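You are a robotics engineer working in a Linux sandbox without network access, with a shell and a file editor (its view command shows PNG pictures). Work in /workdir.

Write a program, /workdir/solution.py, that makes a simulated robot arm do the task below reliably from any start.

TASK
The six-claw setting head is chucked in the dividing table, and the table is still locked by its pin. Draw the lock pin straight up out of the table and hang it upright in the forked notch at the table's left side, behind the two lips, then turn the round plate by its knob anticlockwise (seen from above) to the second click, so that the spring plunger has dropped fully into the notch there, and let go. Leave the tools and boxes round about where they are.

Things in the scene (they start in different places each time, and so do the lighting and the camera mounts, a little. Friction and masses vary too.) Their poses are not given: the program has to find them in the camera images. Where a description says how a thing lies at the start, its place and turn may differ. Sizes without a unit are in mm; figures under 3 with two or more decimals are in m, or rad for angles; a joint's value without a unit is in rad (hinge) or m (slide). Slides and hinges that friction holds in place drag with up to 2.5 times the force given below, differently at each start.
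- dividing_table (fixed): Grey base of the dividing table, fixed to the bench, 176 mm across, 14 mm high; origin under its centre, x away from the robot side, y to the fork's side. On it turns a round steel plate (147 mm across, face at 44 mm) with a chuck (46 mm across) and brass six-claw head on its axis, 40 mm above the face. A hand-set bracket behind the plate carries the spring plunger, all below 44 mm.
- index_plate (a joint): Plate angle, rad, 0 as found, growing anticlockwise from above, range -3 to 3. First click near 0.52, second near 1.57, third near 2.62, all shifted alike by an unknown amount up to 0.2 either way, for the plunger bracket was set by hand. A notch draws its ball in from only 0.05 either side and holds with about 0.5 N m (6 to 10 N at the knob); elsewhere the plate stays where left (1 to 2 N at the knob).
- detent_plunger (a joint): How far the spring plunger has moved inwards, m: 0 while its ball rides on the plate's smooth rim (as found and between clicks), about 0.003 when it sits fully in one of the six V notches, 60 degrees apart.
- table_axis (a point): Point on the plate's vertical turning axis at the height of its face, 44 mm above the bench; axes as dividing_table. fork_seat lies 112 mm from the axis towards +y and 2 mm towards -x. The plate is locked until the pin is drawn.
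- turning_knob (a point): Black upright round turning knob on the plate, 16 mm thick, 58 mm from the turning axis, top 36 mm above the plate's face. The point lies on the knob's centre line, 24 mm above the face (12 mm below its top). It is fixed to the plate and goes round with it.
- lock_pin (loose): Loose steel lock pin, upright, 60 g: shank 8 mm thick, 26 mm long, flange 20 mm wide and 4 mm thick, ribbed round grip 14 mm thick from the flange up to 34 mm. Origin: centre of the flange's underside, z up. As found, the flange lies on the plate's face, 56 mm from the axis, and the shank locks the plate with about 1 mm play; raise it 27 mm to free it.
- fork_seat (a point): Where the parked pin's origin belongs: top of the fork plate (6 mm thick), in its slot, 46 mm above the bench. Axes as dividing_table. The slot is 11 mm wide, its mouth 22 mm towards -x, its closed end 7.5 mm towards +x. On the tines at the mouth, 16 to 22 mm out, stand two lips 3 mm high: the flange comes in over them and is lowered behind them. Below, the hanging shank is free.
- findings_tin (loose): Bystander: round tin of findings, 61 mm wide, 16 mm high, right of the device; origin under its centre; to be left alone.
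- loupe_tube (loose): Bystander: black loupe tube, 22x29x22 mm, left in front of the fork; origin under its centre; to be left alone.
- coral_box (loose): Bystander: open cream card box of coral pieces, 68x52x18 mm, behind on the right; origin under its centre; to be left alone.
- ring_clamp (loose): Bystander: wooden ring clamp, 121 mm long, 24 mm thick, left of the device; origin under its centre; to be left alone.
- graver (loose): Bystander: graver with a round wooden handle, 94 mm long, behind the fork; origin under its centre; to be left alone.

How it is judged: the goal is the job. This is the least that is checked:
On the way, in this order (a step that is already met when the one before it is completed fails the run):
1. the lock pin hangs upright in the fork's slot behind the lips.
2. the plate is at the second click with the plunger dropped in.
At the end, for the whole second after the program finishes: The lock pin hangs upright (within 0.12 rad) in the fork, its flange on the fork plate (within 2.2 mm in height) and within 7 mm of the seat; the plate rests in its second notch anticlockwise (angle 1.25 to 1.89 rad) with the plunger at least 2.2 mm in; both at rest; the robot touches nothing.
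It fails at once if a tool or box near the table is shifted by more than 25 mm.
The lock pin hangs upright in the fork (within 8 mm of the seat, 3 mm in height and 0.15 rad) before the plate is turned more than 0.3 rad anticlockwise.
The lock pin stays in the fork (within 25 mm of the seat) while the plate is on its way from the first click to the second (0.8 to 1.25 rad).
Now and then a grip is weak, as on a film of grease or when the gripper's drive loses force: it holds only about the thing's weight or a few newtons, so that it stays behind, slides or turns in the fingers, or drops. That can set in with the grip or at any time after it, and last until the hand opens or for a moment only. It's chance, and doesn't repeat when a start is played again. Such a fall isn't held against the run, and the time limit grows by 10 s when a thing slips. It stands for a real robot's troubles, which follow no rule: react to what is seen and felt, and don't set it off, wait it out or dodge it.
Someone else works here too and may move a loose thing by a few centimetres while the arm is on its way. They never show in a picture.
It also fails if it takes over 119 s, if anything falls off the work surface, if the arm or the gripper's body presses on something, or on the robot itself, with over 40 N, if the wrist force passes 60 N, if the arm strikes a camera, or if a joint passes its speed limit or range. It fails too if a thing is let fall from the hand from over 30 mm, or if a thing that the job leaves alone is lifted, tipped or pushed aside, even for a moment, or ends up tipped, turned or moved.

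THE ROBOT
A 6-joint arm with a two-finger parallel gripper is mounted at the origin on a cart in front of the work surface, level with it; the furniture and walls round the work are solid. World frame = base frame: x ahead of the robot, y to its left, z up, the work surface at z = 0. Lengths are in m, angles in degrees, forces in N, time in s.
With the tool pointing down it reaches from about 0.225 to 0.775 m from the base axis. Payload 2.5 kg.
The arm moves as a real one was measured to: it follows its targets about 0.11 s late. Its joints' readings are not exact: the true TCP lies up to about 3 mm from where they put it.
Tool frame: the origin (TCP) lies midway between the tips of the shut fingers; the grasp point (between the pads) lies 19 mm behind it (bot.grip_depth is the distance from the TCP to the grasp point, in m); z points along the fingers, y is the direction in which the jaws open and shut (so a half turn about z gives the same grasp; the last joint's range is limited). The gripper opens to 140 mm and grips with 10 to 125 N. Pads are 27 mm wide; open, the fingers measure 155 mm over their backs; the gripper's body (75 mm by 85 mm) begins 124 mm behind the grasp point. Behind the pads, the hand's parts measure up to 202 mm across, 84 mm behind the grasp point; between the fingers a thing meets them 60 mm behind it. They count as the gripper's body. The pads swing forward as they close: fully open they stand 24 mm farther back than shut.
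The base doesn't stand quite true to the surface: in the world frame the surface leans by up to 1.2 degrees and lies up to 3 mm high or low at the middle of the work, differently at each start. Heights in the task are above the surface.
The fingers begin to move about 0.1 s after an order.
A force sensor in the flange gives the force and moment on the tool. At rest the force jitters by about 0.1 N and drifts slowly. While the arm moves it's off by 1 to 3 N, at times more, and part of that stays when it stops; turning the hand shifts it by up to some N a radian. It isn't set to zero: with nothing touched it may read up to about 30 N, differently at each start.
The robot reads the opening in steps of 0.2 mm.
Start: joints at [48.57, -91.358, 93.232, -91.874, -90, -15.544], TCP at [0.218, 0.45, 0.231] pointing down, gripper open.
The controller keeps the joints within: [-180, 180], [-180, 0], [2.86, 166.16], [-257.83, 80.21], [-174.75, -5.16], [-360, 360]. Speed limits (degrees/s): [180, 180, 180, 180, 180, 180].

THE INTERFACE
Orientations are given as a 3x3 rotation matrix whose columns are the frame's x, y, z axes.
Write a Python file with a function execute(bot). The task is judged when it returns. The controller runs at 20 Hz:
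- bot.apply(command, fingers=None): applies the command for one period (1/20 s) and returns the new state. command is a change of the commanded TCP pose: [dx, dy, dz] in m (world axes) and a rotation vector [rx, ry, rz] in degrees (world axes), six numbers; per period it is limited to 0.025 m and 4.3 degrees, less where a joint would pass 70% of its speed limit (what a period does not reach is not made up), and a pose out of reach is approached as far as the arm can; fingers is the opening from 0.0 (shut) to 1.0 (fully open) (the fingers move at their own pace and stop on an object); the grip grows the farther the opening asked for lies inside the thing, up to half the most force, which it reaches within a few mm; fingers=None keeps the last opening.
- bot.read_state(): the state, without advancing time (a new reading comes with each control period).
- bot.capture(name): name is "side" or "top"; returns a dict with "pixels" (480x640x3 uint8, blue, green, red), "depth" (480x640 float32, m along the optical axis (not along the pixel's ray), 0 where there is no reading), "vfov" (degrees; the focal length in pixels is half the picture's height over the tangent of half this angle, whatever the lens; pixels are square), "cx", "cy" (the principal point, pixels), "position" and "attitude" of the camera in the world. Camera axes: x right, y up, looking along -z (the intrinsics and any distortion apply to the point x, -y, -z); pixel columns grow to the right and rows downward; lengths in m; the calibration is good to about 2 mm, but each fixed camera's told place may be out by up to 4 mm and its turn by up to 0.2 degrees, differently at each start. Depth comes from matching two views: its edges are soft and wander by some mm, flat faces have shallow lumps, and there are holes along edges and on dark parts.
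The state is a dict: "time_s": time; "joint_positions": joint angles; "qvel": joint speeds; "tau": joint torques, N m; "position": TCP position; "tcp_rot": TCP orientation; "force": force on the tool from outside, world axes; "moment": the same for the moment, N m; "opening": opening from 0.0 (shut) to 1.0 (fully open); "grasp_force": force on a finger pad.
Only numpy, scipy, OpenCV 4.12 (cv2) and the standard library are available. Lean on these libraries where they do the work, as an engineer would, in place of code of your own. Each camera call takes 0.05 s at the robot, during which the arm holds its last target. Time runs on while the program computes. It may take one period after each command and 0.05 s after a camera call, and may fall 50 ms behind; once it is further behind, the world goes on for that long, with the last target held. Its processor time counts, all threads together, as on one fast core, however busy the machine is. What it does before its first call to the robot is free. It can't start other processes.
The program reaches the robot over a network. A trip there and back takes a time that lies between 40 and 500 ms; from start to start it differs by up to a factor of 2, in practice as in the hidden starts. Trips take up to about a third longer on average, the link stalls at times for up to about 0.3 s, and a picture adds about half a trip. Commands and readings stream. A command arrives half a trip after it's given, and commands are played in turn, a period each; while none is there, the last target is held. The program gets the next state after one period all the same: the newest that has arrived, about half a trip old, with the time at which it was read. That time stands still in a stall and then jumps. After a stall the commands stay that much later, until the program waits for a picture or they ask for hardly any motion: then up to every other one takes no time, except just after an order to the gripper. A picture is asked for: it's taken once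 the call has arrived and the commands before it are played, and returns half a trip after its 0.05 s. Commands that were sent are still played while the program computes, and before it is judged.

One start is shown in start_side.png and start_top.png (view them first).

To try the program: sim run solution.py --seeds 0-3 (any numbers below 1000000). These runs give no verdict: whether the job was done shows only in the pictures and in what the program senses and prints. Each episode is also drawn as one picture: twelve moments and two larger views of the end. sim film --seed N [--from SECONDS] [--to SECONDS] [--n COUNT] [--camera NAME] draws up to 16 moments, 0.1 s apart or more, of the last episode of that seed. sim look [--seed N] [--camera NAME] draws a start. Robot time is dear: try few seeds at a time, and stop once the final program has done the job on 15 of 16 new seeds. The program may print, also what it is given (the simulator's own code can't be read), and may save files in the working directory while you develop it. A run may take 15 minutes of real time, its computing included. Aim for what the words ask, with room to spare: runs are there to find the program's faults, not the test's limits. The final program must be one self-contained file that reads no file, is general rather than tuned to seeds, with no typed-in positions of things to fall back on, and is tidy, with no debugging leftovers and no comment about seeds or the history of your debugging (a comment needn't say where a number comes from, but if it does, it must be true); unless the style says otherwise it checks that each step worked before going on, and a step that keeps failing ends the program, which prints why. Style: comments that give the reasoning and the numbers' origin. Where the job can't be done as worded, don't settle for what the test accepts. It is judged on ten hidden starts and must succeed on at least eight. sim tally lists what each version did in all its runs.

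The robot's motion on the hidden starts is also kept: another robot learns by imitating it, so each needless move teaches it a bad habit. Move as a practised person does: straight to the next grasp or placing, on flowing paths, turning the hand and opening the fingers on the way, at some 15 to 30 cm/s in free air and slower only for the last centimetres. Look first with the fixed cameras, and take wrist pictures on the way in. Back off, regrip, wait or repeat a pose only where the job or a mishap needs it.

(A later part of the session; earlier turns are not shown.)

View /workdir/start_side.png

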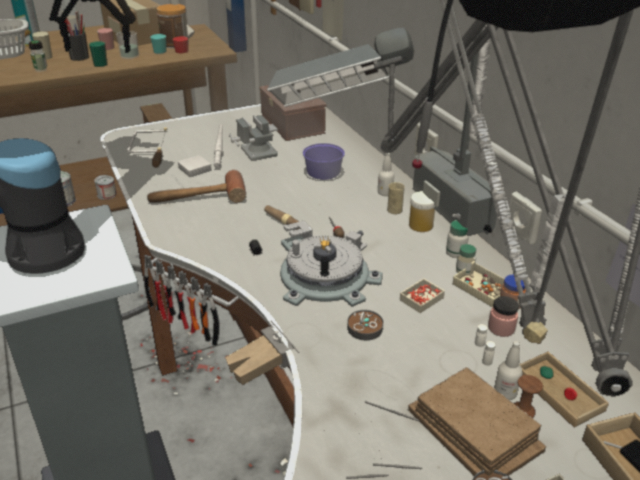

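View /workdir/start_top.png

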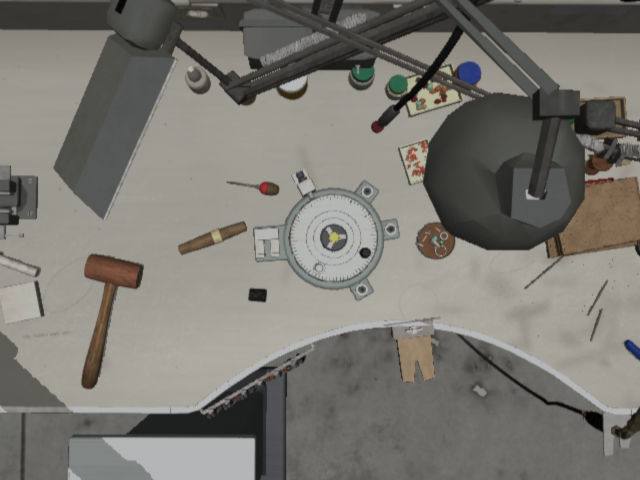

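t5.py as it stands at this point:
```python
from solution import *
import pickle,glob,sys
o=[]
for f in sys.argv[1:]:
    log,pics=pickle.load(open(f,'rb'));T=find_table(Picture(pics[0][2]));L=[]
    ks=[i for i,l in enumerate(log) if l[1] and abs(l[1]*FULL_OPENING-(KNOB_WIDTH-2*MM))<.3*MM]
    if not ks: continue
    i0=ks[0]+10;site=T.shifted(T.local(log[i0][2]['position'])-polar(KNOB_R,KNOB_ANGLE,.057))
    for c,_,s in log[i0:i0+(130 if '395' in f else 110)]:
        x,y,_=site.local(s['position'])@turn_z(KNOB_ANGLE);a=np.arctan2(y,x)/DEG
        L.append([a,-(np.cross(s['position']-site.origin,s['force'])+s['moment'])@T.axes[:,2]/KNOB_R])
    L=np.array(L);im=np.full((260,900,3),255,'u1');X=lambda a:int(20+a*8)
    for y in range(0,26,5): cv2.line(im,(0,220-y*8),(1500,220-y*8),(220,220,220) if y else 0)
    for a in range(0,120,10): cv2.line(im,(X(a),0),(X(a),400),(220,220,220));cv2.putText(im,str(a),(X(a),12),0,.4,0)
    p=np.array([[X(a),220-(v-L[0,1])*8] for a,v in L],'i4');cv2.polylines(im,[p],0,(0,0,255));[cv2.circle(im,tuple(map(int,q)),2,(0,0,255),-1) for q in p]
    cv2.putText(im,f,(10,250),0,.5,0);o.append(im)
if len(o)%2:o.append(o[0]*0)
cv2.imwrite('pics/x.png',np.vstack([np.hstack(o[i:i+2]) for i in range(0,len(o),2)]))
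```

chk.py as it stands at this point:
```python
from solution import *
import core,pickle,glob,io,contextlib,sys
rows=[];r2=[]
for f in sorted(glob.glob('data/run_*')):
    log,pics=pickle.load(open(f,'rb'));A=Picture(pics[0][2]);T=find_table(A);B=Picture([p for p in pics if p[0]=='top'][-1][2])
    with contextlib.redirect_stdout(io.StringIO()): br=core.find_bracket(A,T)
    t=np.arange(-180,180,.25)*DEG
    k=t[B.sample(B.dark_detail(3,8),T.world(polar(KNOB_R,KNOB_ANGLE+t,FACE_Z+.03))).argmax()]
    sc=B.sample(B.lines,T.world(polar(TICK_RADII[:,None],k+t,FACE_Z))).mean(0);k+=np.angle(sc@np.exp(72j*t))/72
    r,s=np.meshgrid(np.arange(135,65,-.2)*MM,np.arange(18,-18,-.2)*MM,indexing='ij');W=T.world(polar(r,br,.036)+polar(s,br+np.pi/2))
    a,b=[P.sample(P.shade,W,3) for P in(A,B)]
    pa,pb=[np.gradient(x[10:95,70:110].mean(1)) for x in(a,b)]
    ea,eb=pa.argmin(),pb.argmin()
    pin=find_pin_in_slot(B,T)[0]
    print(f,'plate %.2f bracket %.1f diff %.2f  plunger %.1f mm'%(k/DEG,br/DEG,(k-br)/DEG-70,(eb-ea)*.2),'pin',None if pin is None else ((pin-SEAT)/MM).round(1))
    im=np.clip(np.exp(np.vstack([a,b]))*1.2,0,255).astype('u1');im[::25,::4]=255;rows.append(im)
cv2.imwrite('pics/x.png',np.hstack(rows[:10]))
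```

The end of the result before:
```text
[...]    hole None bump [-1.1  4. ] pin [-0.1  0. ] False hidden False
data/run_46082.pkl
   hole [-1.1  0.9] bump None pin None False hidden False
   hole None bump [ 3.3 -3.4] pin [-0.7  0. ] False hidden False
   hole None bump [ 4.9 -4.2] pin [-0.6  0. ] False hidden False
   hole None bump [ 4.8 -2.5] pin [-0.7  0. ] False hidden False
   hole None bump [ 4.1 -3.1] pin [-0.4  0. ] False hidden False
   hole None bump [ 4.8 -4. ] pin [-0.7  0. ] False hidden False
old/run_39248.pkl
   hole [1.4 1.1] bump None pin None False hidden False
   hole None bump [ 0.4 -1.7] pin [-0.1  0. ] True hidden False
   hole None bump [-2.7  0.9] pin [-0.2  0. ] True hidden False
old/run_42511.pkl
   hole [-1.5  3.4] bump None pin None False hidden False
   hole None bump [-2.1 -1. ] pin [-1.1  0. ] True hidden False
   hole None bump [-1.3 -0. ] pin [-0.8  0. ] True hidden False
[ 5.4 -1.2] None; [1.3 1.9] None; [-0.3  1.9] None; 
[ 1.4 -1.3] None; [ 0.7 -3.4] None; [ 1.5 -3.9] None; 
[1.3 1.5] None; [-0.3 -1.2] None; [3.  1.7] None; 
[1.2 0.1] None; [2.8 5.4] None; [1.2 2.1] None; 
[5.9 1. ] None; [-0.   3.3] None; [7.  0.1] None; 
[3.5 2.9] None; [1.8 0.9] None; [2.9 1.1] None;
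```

```bash
cd /workdir; mv data/run_* old/; mk(){ (cat solution.py wrap.py fault.py; echo "TRIG=lambda q:$2; STEPS=$3; OPEN=$4") > f_$1.py; }
mk stay "q[2]>60 and q[1]>0" 10 16
mk knob "q[1]<-30 and q[0]>-8" 999 24
(cat solution.py wrap.py; cat <<'E'
_feel = Dial.feel
def _f(d):
    _feel(d)
    if d.angle < 60 * DEG: d.second = None
Dial.feel = _f
E
) > f_miss.py; sim run f_stay.py --seeds 106; sim run f_miss.py --seeds 111; sim run f_knob.py --seeds 113; python3 chk.py;python3 t5.py data/run*
```

```text
seed 106: ran (34.98 s, 0.23 s of it while the program computed)
  peaks (forces smoothed over 0.04 s; joint_speed as a share of its limit): {'wrist_N': 26.95, 'joint_speed': 0.45}
  printed:
      grip True t7.1 pad 14.3 lag 0.65
      FAULT at [-49.  29.  63.]
      carry_to_fork False t8.3 defl [ -3.92 -71.05  17.33] pad 0.0
    The pin is not parked; looking for it.
      grip True t14.5 pad 14.4 lag 0.65
      carry_to_fork True t18.1 defl [ 0.44 -0.31  0.78] pad 15.3
      is_hidden False
      find_pin_in_slot (np.float64(-0.1), False)
      grip True t23.8 pad 16.2 lag 0.65
      turn t28.4 ang 103.0 flank 102.6 second 102.6 load 12.1 pad 15.8
    Done: the pin is parked and the plate is in its second notch.
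      end t29.6
      data/run_39521.pkl
seed 106 drawn, picture: /workdir/pics/film_50_106.png
1 run
seed 111: ran (29.21 s, 0.24 s of it while the program computed)
  peaks (forces smoothed over 0.04 s; joint_speed as a share of its limit): {'wrist_N': 21.79, 'joint_speed': 0.44}
  printed:
      grip True t6.7 pad 15.2 lag 0.40
      carry_to_fork True t10.2 defl [ 0.33 -0.4   0.88] pad 16.5
      is_hidden False
      find_pin_in_slot (np.float64(0.1), False)
      grip True t15.2 pad 13.2 lag 0.45
      turn t20.4 ang 106.4 flank 97.0 second 97.0 load 4.3 pad 17.9
    The plate has passed the second click; coming back to it.
      turn t21.9 ang 87.2 flank 97.0 second 97.0 load 4.3 pad 18.5
      turn t23.1 ang 97.5 flank 97.1 second 97.1 load 12.3 pad 18.0
    Done: the pin is parked and the plate is in its second notch.
      end t24.2
      data/run_45413.pkl
seed 111 drawn, picture: /workdir/pics/film_51_111.png
1 run
seed 113: ran (30.18 s, 0.31 s of it while the program computed)
  peaks (forces smoothed over 0.04 s; joint_speed as a share of its limit): {'wrist_N': 21.71, 'joint_speed': 0.44}
  printed:
      grip True t6.8 pad 11.8 lag 0.50
      carry_to_fork True t10.3 defl [ 0.29 -0.3   0.74] pad 16.0
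      is_hidden False
      find_pin_in_slot (np.float64(-0.6), False)
      grip True t15.7 pad 15.4 lag 0.50
      FAULT at [ -8. -59.  57.]
      turn t18.0 ang 33.8 flank 1.8 second None load 0.0 pad 7.5
    The grip on the knob is slack; gripping again.
      grip True t20.2 pad 12.7 lag 0.50
      turn t22.8 ang 88.9 flank 27.4 second 87.4 load 2.4 pad 17.8
      turn t23.6 ang 89.2 flank 89.2 second 87.4 load 8.1 pad 17.7
    Done: the pin is parked and the plate is in its second notch.
      end t24.9
      data/run_46082.pkl
seed 113 drawn, picture: /workdir/pics/film_52_113.png
1 run
data/run_39521.pkl plate 100.72 bracket 30.7 diff 0.02  plunger 2.8 mm pin [-0.6  0.   0. ]
data/run_45413.pkl plate 96.19 bracket 26.2 diff -0.01  plunger 2.2 mm pin [2.1 0.  0. ]
data/run_46082.pkl plate 89.21 bracket 19.4 diff -0.19  plunger 2.2 mm pin [-0.5  0.   0. ]
```

```bash
cd /workdir; python3 - <<'E'
c=open('chk.py').read()
c=c.replace("ea,eb=pa.argmin(),pb.argmin()","""def edge(x):
        p=np.exp(x[15:95,70:110]).mean(1);e=np.gradient(p).argmin();hi=p[max(e-12,0):max(e-7,1)].mean();lo=p[e+9:e+14].mean();w=np.arange(max(e-10,0),e+11)
        return w[0]+((p[w]-lo)/(hi-lo)).sum()
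    ea,eb=edge(a),edge(b)""").replace("glob.glob('data/run_*')","glob.glob('data/run_*')+(glob.glob('old/run_4251*')+glob.glob('old/run_392*') if len(sys.argv)>1 else [])")
open('chk.py','w').write(c)
E
python3 chk.py all; python3 -c "
import cv2;i=cv2.imread('pics/x.png');cv2.imwrite('pics/x.png',cv2.resize(i,None,fx=1.6,fy=1.6))"
```

View /workdir/pics/x.png

```text
data/run_39521.pkl plate 100.72 bracket 30.7 diff 0.02  plunger 2.7 mm pin [-0.6  0.   0. ]
data/run_45413.pkl plate 96.19 bracket 26.2 diff -0.01  plunger 1.8 mm pin [2.1 0.  0. ]
data/run_46082.pkl plate 89.21 bracket 19.4 diff -0.19  plunger 2.1 mm pin [-0.5  0.   0. ]
old/run_39248.pkl plate 100.91 bracket 30.4 diff 0.51  plunger 3.5 mm pin [-0.2  0.   0. ]
old/run_42511.pkl plate 92.81 bracket 22.8 diff 0.01  plunger 3.0 mm pin [-0.8  0.   0. ]
```

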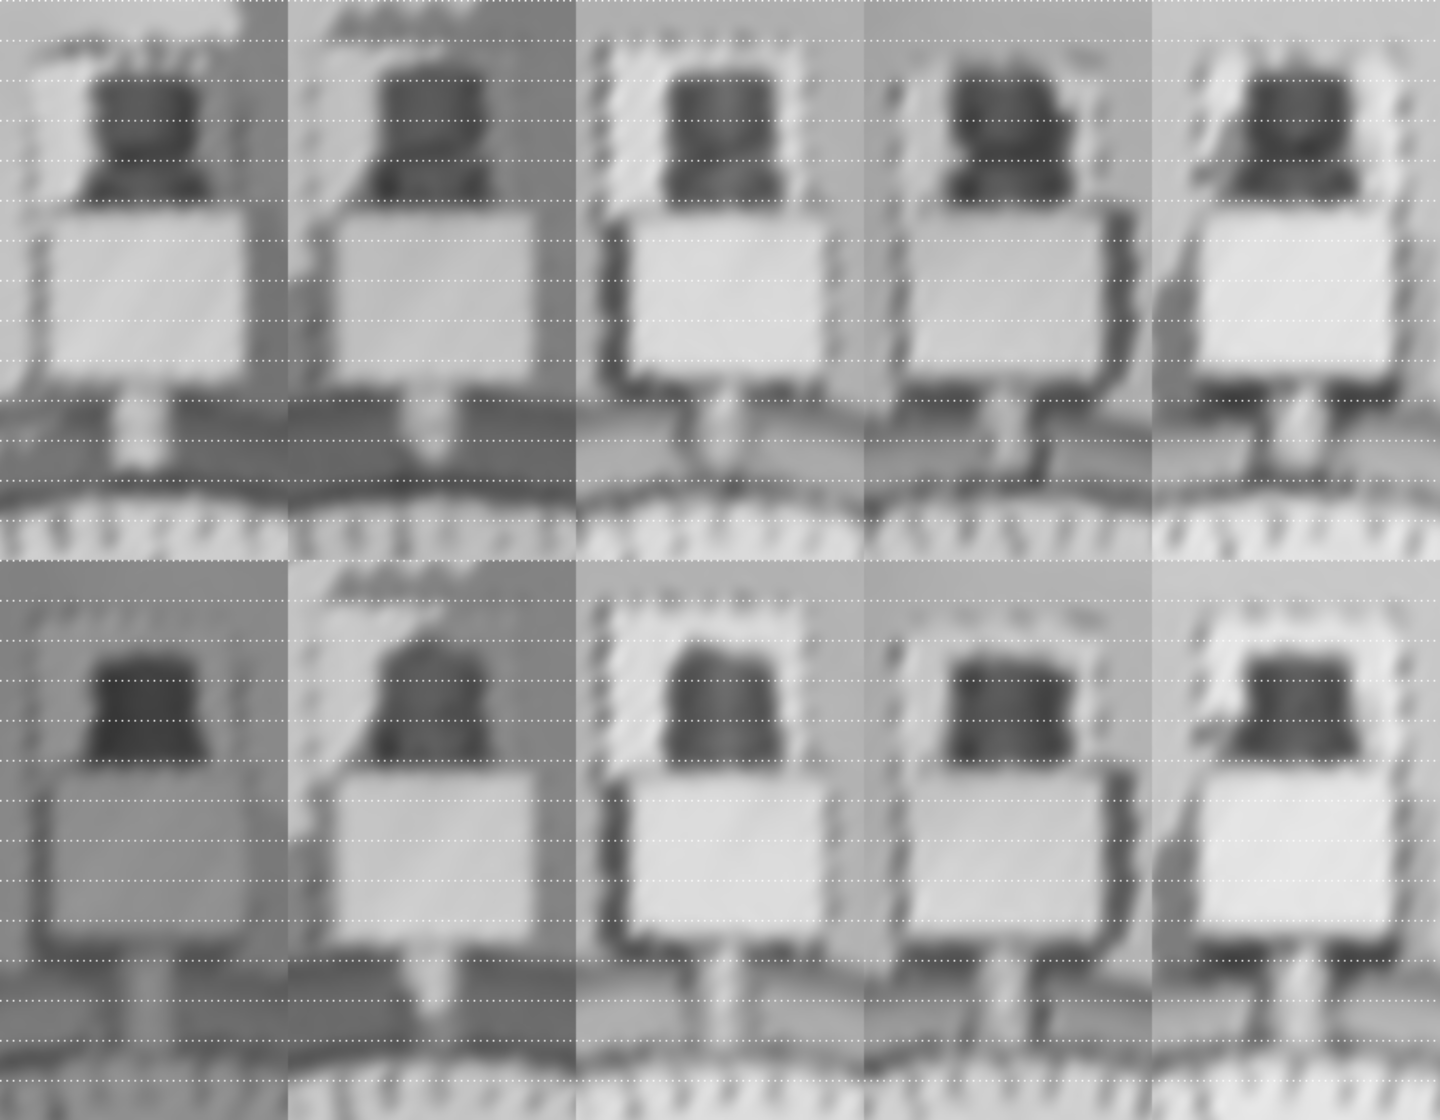

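```bash
cd /workdir; mv data/run_* old/; (cat solution.py wrap.py; echo "FLANK_LOAD_=0; FLANK_LEAD=3.0*MM/KNOB_R; CLIMB_LOAD=99") > dev.py; sim run dev.py --seeds 111,113; python3 chk.py
```

```text
seed 111: ran (31.75 s, 0.25 s of it while the program computed)
  peaks (forces smoothed over 0.04 s; joint_speed as a share of its limit): {'wrist_N': 21.27, 'joint_speed': 0.44}
  printed:
      grip True t6.8 pad 15.5 lag 0.40
      carry_to_fork False t7.6 defl [ -0.78 -15.   -19.04] pad 0.0
    The pin is not parked; looking for it.
      grip True t13.2 pad 15.5 lag 0.40
      carry_to_fork True t16.6 defl [ 0.34 -0.39  0.86] pad 16.5
      is_hidden False
      find_pin_in_slot (np.float64(-0.4), False)
      grip True t21.6 pad 17.3 lag 0.40
      turn t25.6 ang 97.5 flank 97.0 second 97.0 load 13.0 pad 17.6
    Done: the pin is parked and the plate is in its second notch.
      end t26.8
      data/run_45413.pkl
seed 113: ran (26.02 s, 0.17 s of it while the program computed)
  peaks (forces smoothed over 0.04 s; joint_speed as a share of its limit): {'wrist_N': 21.81, 'joint_speed': 0.44}
  printed:
      grip True t6.8 pad 11.8 lag 0.50
      carry_to_fork True t10.3 defl [ 0.3  -0.31  0.73] pad 16.0
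      is_hidden False
      find_pin_in_slot (np.float64(-0.6), False)
      grip True t15.7 pad 15.4 lag 0.50
      turn t19.5 ang 89.6 flank 89.2 second 89.2 load 11.5 pad 17.6
    Done: the pin is parked and the plate is in its second notch.
      end t20.7
      data/run_46082.pkl
seed 111 drawn, picture: /workdir/pics/film_54_111.png
seed 113 drawn, picture: /workdir/pics/film_54_113.png
2 run
data/run_45413.pkl plate 96.15 bracket 26.2 diff -0.05  plunger 1.8 mm pin [2. 0. 0.]
data/run_46082.pkl plate 89.21 bracket 19.4 diff -0.19  plunger 2.3 mm pin [-0.3  0.   0. ]
```

```bash
cd /workdir; sed -n '/^# -* the pin/,$p' solution.py; python3 -m pyflakes solution.py 2>&1 | head -3; awk 'length>120' solution.py
```

```bash
cd /workdir; sim run solution.py --seeds 200-207 | grep -v drawn; sim run solution.py --seeds 208-215 | grep -v drawn
```

```text
# ---------------------------------------------------------------- the pin

def pin_lost(arm):
    return arm.pad_force < 0.5 and arm.gap < PIN_WIDTH - SQUEEZE / 2


def carry_to_fork(arm, site, pin):
    """Take the gripped pin from `pin` (table frame) to the seat. True if it was set down there."""
    held = site.local(arm.state["position"]) - pin
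    if np.linalg.norm(pin - HOLE) < 10 * MM:
        # 27 mm frees the pin; by 48 mm even one that has slid to the fingertips is clear of the hole.
        # It enters by the slot's mouth, where the round shank centres itself, the flange high over the lips.
        way = [pin + 40 * MM * UP, pin + 52 * MM * UP, SEAT + np.array([-44, -35, 42]) * MM,
               SEAT + np.array([-42, 0, 20]) * MM, SEAT + np.array([-24, 0, 18]) * MM]
        speeds = [0.09, 0.15, 0.18, 0.09, 0.05]
    else:    # it already hangs in the slot, but not behind the lips
        way, speeds = [pin + 18 * MM * UP], [0.04]
    way += [PARKED + 18 * MM * UP, PARKED + 6 * MM * UP, PARKED - 1 * MM * UP]
    speeds += [0.04, 0.022, 0.012]

    lift = []

    def lost_or_landed():
        # A pin that has slid down in the fingers lands early.
        lift.append(arm.state["force"][2])
        over_seat = np.linalg.norm((site.local(arm.position) - held - PARKED)[:2]) < 3 * MM
        return pin_lost(arm) or (over_seat and lift[-1] > np.median(lift[-12:]) + 6)

    arm.follow(site.world(way + held), speeds, stop=lost_or_landed)
    for _ in range(4):
        if not pin_lost(arm):
            arm.settle()
        if pin_lost(arm):
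            return False
        pressed = arm.deflection[2]
        if pressed > 1.5 * MM:
            arm.follow([arm.state["position"]], [0.03])
        if pressed > 0.3 * MM or arm.pad_force < 8:    # a slack grip cannot press, so the picture must tell
            return True
        arm.follow([arm.position - 1.2 * MM * site.axes[:, 2]], [0.012])
    return True


def search_pin(arm, table):
    """Draw the arm back out of the top camera's view. Where the pin stands, and whether it is surely parked."""
    back = table.origin * (1 - 0.2 / np.linalg.norm(table.origin)) + 0.14 * UP
    arm.follow([[*arm.position[:2], 0.14], back], [0.15, 0.28])
    top = arm.look()
    if find_bump(top, table, HOLE) is not None:
        return HOLE, False
    pin, clear = find_pin_in_slot(top, table)
    if pin is None:
        raise Failure("the pin has fallen and stands neither in its hole nor in the fork")
    return pin, clear and is_seated(pin)


def shows_pin_parked(top, table):
    """Check a placing that was felt to work. Only a clear view can overrule what was felt."""
    if is_hidden(top, table, SEAT):
        return True
    pin, clear = find_pin_in_slot(top, table)
    return pin is not None and (is_seated(pin) or not clear)


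def knob_pose(site, angle):
    """Hand pose for the knob at a plate angle. The jaws close along its path, so they push it by form."""
    return (site.world(polar(KNOB_R, KNOB_ANGLE + angle, FACE_Z + TIP_HEIGHT)),
            site.hand(KNOB_ANGLE + angle + np.pi / 2))


def reach_knob(arm, site):
    position, rotation = knob_pose(site, 0.0)
    arm.reach(site, site.local(position), rotation)


def park_pin(arm, table):
    """Hang the pin in the fork and end with the fingers round the knob.

    Returns the table frame as the arm finds it, which differs from the camera's by some mm.
    """
    site, pin = table, HOLE
    for _ in range(ATTEMPTS):
        # The jaws close across the slot: that is the direction in which the pin must be exact.
        arm.reach(site, pin + TIP_HEIGHT * UP, site.hand(-np.pi / 2))
        placed = False
        if arm.grip(PIN_WIDTH):
            site = site.shifted([0, (site.local(arm.state["position"]) - pin)[1], 0])
            placed = carry_to_fork(arm, site, pin)
        arm.release()
        if placed:
            reach_knob(arm, site)
            if shows_pin_parked(arm.look(), table):
                return site
        print("The pin is not parked; looking for it.")
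        pin, parked = search_pin(arm, table)
        if parked:
            reach_knob(arm, site)
            return site
    raise Failure(f"the pin could not be parked in {ATTEMPTS} attempts")


# ---------------------------------------------------------------- the plate

class Dial:
    """Turns the plate by the gripped knob and notes where its load rises against a notch's far flank."""

    def __init__(self, arm, site, untouched):
        self.arm, self.site = arm, site
        self.untouched = untouched  # a state that gives the force sensor's offset
        self.readings = []          # (angle, drag at the knob in N)
        self.load = 0.0             # how far the drag has risen within the last 5 degrees
        self.flank = None           # where the load last rose through FLANK_LOAD
        self.second = None          # where the second notch's flank is, from the last click felt
        self.reached = False        # whether that click was the second itself

    def angle_of(self, position):
        x, y, _ = self.site.local(position) @ turn_z(KNOB_ANGLE)
        return np.arctan2(y, x)

    @property
    def angle(self):
        return self.angle_of(self.arm.state["position"])

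    @property
    def slack(self):
        return self.arm.pad_force < 5 or self.arm.gap > KNOB_WIDTH + 1 * MM

    def feel(self):
        if self.slack:
            return
        # The torque about the axis; the force alone would include the pads' twist on the knob.
        state, angle = self.arm.state, self.angle
        force, moment = (state[key] - self.untouched[key] for key in ("force", "moment"))
        torque = np.cross(state["position"] - self.site.origin, force) + moment
        drag = -torque @ self.site.axes[:, 2] / KNOB_R
        # Keep the reading before, however far back: a stall in the link leaves a gap.
        self.readings = [r for r in self.readings[:-1] if r[0] > angle - 5 * DEG] + self.readings[-1:]
        load = drag - min([drag] + [r[1] for r in self.readings])
        if load > FLANK_LOAD >= self.load:
            crossing = np.interp(FLANK_LOAD, [self.load, load], [self.readings[-1][0], angle])
            self.flank = max(crossing, angle - 1.5 * DEG)
        if load > CLICK_LOAD:
            expected, spread = (SECOND_CLICK, CLICK_SPREAD) if self.second is None else (self.second, 0.0)
            for clicks_left in (1, 0):
                second = self.flank + clicks_left * CLICK_PITCH
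                if abs(second - expected) < spread + 5 * DEG:
                    self.second, self.reached = second, clicks_left == 0
        self.load = load
        self.readings.append((angle, drag))

    def goal(self):
        """Lightly against the second notch's flank or, with no click felt yet, past its last possible place."""
        if self.second is None:
            return SECOND_CLICK + CLICK_SPREAD + 8 * DEG
        return self.second + FLANK_LEAD

    def turn(self, goal):
        """Swing the hand about the axis to the angle that `goal()` gives at each moment, and rest there."""
        arm = self.arm
        angle = start = self.angle_of(arm.position)
        offset, rotation = self.site.local(arm.position), self.site.axes.T @ arm.rotation
        direction, speed = np.sign(goal() - angle), 0.0
        while not self.slack and (left := direction * (goal() - angle) * KNOB_R) > 1e-6:
            # About a reading per mm until a click has been felt; gently into the goal.
            speed = min(speed + 0.008, 0.024 if self.second is None else 0.045, 0.006 + 4 * left)
            angle += direction * min(speed * DT, left) / KNOB_R
            swing = turn_z(angle - start)
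            arm.step(self.site.world(swing @ offset), self.site.axes @ swing @ rotation)
            if direction > 0:
                self.feel()
        arm.settle(self.feel if direction > 0 else lambda: None)

    def turn_back(self, angle):
        self.turn(lambda: angle)
        self.readings, self.load, self.reached = [], 0.0, False

    def regrip(self):
        """A slack grip has let the knob fall behind, against the pad that pushes it."""
        angle = self.angle - max(self.arm.gap - KNOB_WIDTH, 0) / 2 / KNOB_R
        self.arm.step(opening=max(self.arm.gap + 10 * MM, 30 * MM))
        position, rotation = knob_pose(self.site, angle)
        self.arm.follow([position], [0.04], rotation)
        self.arm.wait_for(lambda: self.arm.gap > 26 * MM and self.arm.pad_force < 0.05)
        self.arm.grip(KNOB_WIDTH)


def turn_plate(arm, site):
    """From fingers round the knob to the plate in its second notch.

    The notch's pull hardly beats the plate's friction, so the ball is brought right up to the far flank.
    """
    # The pin fixed the frame along y; centring on the knob gives the rest.
    untouched, start, jaw = arm.state, site.local(arm.position), arm.rotation[:, 1] @ site.axes
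    if arm.grip(KNOB_WIDTH):
        site = site.shifted([(site.local(arm.position) - start) @ jaw / jaw[0], 0, 0])
    dial = Dial(arm, site, untouched)
    goal = dial.goal
    for _ in range(3 * ATTEMPTS):
        dial.turn(goal)
        goal = dial.goal
        if dial.slack:
            print("The grip on the knob is slack; gripping again.")
            dial.regrip()
        elif dial.reached and dial.angle > dial.second + 2.5 * DEG:
            print("The plate has passed the second click; coming back to it.")
            dial.turn_back(dial.second - 10 * DEG)
        elif dial.second is None or dial.angle > dial.second + 5 * DEG:
            print("The second click was not felt; turning back to try again.")
            dial.second = None
            dial.turn_back(SECOND_CLICK - CLICK_SPREAD - 15 * DEG)
        elif dial.load > FLANK_LOAD and dial.angle > dial.second - 2 * DEG:
            if dial.load > CLIMB_LOAD:    # the ball may have begun to climb out
                dial.turn_back(dial.second)
            return
        else:    # not quite there yet
            further = dial.angle_of(arm.position) + 1 * MM / KNOB_R
            goal = lambda: further
    raise Failure("the plate could not be brought to rest in the second notch")


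def execute(bot):
    arm = Arm(bot)
    try:
        table = find_table(arm.look())
        site = park_pin(arm, table)
        turn_plate(arm, site)
        arm.release()
        arm.follow([arm.position + 55 * MM * site.axes[:, 2]], [0.15])
        print("Done: the pin is parked and the plate is in its second notch.")
    except Failure as reason:
        print(f"Stopped: {reason}.")
```

```text
seed 200: ran (22.4 s, 0.1 s of it while the program computed)
  peaks (forces smoothed over 0.04 s; joint_speed as a share of its limit): {'wrist_N': 19.75, 'joint_speed': 0.47}
  printed:
    Done: the pin is parked and the plate is in its second notch.
seed 201: ran (25.97 s, 0.11 s of it while the program computed)
  peaks (forces smoothed over 0.04 s; joint_speed as a share of its limit): {'wrist_N': 23.9, 'joint_speed': 0.45}
  printed:
    The pin is not parked; looking for it.
    Done: the pin is parked and the plate is in its second notch.
seed 202: ran (22.8 s, 0.11 s of it while the program computed)
  peaks (forces smoothed over 0.04 s; joint_speed as a share of its limit): {'wrist_N': 22.33, 'joint_speed': 0.44}
  printed:
    Done: the pin is parked and the plate is in its second notch.
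seed 203: ran (20.92 s, 0.09 s of it while the program computed)
  peaks (forces smoothed over 0.04 s; joint_speed as a share of its limit): {'wrist_N': 23.04, 'joint_speed': 0.47}
  printed:
    Done: the pin is parked and the plate is in its second notch.
seed 204: ran (20.72 s, 0.1 s of it while the program computed)
  peaks (forces smoothed over 0.04 s; joint_speed as a share of its limit): {'wrist_N': 21.32, 'joint_speed': 0.47}
  printed:
    Done: the pin is parked and the plate is in its second notch.
seed 205: ran (22.99 s, 0.07 s of it while the program computed)
  peaks (forces smoothed over 0.04 s; joint_speed as a share of its limit): {'wrist_N': 23.24, 'joint_speed': 0.47}
  printed:
    Done: the pin is parked and the plate is in its second notch.
seed 206: ran (23.16 s, 0.1 s of it while the program computed)
  peaks (forces smoothed over 0.04 s; joint_speed as a share of its limit): {'wrist_N': 23.31, 'joint_speed': 0.46}
  printed:
    Done: the pin is parked and the plate is in its second notch.
seed 207: ran (30.84 s, 0.16 s of it while the program computed)
  peaks (forces smoothed over 0.04 s; joint_speed as a share of its limit): {'wrist_N': 19.8, 'joint_speed': 0.44}
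  printed:
    The pin is not parked; looking for it.
    Done: the pin is parked and the plate is in its second notch.
8 run
seed 208: ran (23.02 s, 0.14 s of it while the program computed)
  peaks (forces smoothed over 0.04 s; joint_speed as a share of its limit): {'wrist_N': 27.61, 'joint_speed': 0.46}
  printed:
    Done: the pin is parked and the plate is in its second notch.
seed 209: ran (23.74 s, 0.14 s of it while the program computed)
  peaks (forces smoothed over 0.04 s; joint_speed as a share of its limit): {'wrist_N': 20.84, 'joint_speed': 0.46}
  printed:
    Done: the pin is parked and the plate is in its second notch.
seed 210: ran (23.47 s, 0.15 s of it while the program computed)
  peaks (forces smoothed over 0.04 s; joint_speed as a share of its limit): {'wrist_N': 21.43, 'joint_speed': 0.46}
  printed:
    Done: the pin is parked and the plate is in its second notch.
seed 211: ran (21.97 s, 0.15 s of it while the program computed)
  peaks (forces smoothed over 0.04 s; joint_speed as a share of its limit): {'wrist_N': 22.39, 'joint_speed': 0.45}
  printed:
    Done: the pin is parked and the plate is in its second notch.
seed 212: ran (25.24 s, 0.15 s of it while the program computed)
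  peaks (forces smoothed over 0.04 s; joint_speed as a share of its limit): {'wrist_N': 20.88, 'joint_speed': 0.45}
  printed:
    Done: the pin is parked and the plate is in its second notch.
seed 213: ran (21.04 s, 0.12 s of it while the program computed)
  peaks (forces smoothed over 0.04 s; joint_speed as a share of its limit): {'wrist_N': 25.22, 'joint_speed': 0.46}
  printed:
    Done: the pin is parked and the plate is in its second notch.
seed 214: ran (26.07 s, 0.14 s of it while the program computed)
  peaks (forces smoothed over 0.04 s; joint_speed as a share of its limit): {'wrist_N': 19.49, 'joint_speed': 0.44}
  printed:
    The pin is not parked; looking for it.
    Done: the pin is parked and the plate is in its second notch.
seed 215: ran (22.42 s, 0.13 s of it while the program computed)
  peaks (forces smoothed over 0.04 s; joint_speed as a share of its limit): {'wrist_N': 22.38, 'joint_speed': 0.43}
  printed:
    Done: the pin is parked and the plate is in its second notch.
8 run
```

```bash
cd /workdir; for s in 201 207 214; do sim film --seed $s --from 6 --to 13.5 --n 16 --camera side; done; python3 - <<'E'
import cv2,glob,numpy as np
o=[]
for s in range(200,216):
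    i=cv2.imread(sorted(glob.glob(f'pics/film_*_{s}.png'),key=lambda f:int(f.split('_')[1]))[0])
    c=cv2.resize(i[840:1020,810:1030],None,fx=2,fy=2,interpolation=2);cv2.putText(c,str(s),(5,20),0,.7,(0,0,255),2);o.append(c)
cv2.imwrite('pics/ends.png',np.vstack([np.hstack(o[k:k+4]) for k in range(0,16,4)]))
E
sim tally | tail -8
```

View /workdir/pics/ends.png

```text
picture: /workdir/pics/part_0_201.png
picture: /workdir/pics/part_1_207.png
picture: /workdir/pics/part_2_214.png
version 13, f_miss.py: 2 runs, on seeds 16,18; peak wrist force 23 N, highest fall 0 mm, largest shift of a thing to be left alone 0 mm
version 14, solution.py: 16 runs, on seeds 100-115; peak wrist force 31 N, highest fall 0 mm, largest shift of a thing to be left alone 0 mm
version 15, dev.py: 3 runs, on seeds 106,111,113; peak wrist force 28 N, highest fall 0 mm, largest shift of a thing to be left alone 0 mm
version 16, f_stay.py: 1 runs, on seeds 106; peak wrist force 27 N, highest fall 0 mm, largest shift of a thing to be left alone 0 mm
version 17, f_miss.py: 1 runs, on seeds 111; peak wrist force 22 N, highest fall 0 mm, largest shift of a thing to be left alone 0 mm
version 18, f_knob.py: 1 runs, on seeds 113; peak wrist force 22 N, highest fall 0 mm, largest shift of a thing to be left alone 0 mm
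version 19, dev.py: 2 runs, on seeds 111,113; peak wrist force 22 N, highest fall 0 mm, largest shift of a thing to be left alone 0 mm
version 20, solution.py as it stands: 16 runs, on seeds 200-215; peak wrist force 28 N, highest fall 0 mm, largest shift of a thing to be left alone 0 mm
```

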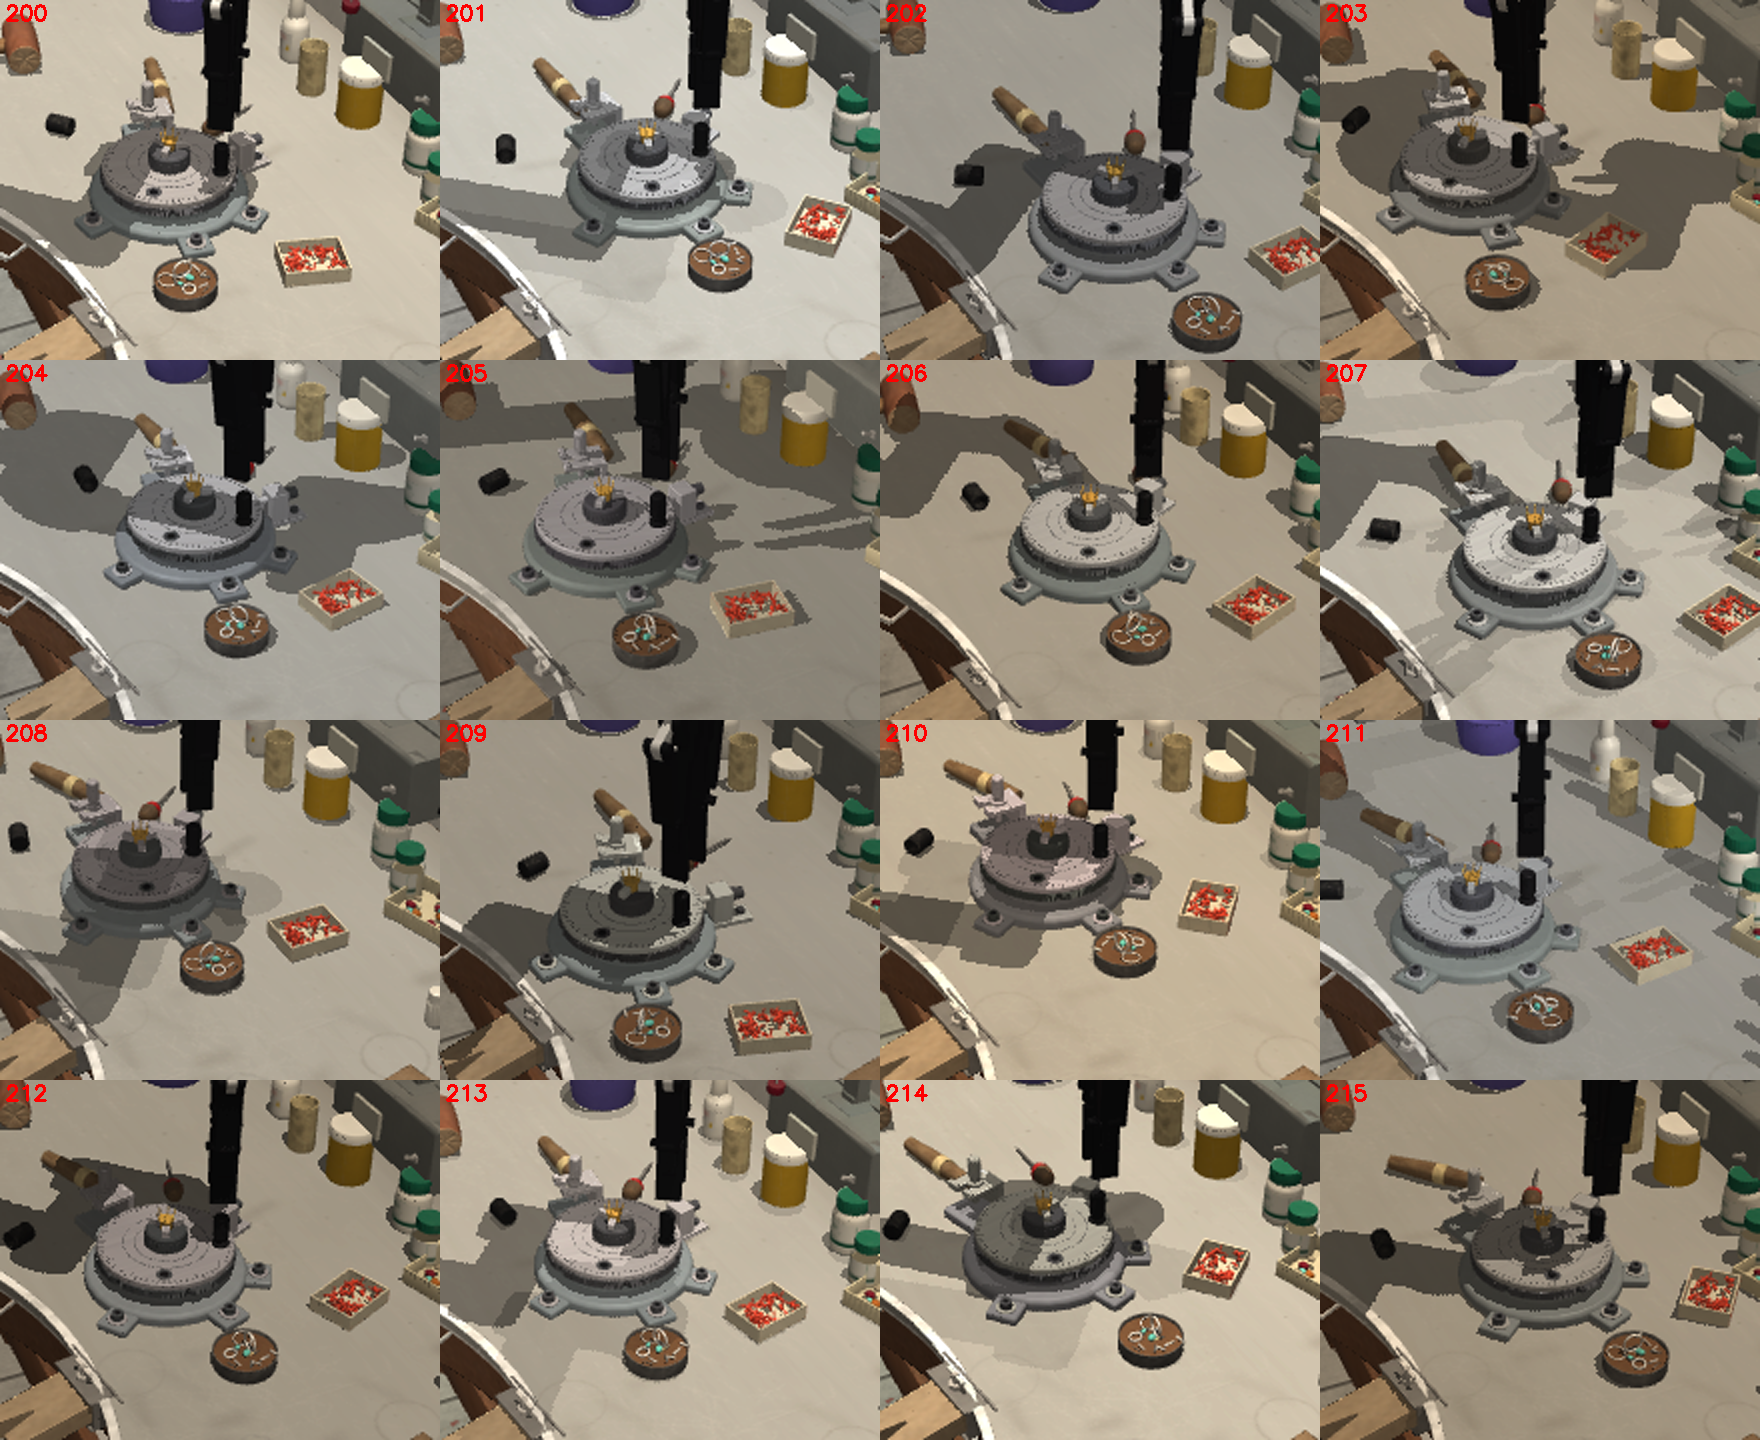

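View /workdir/pics/part_0_201.png

View /workdir/pics/part_1_207.png

View /workdir/pics/part_2_214.png

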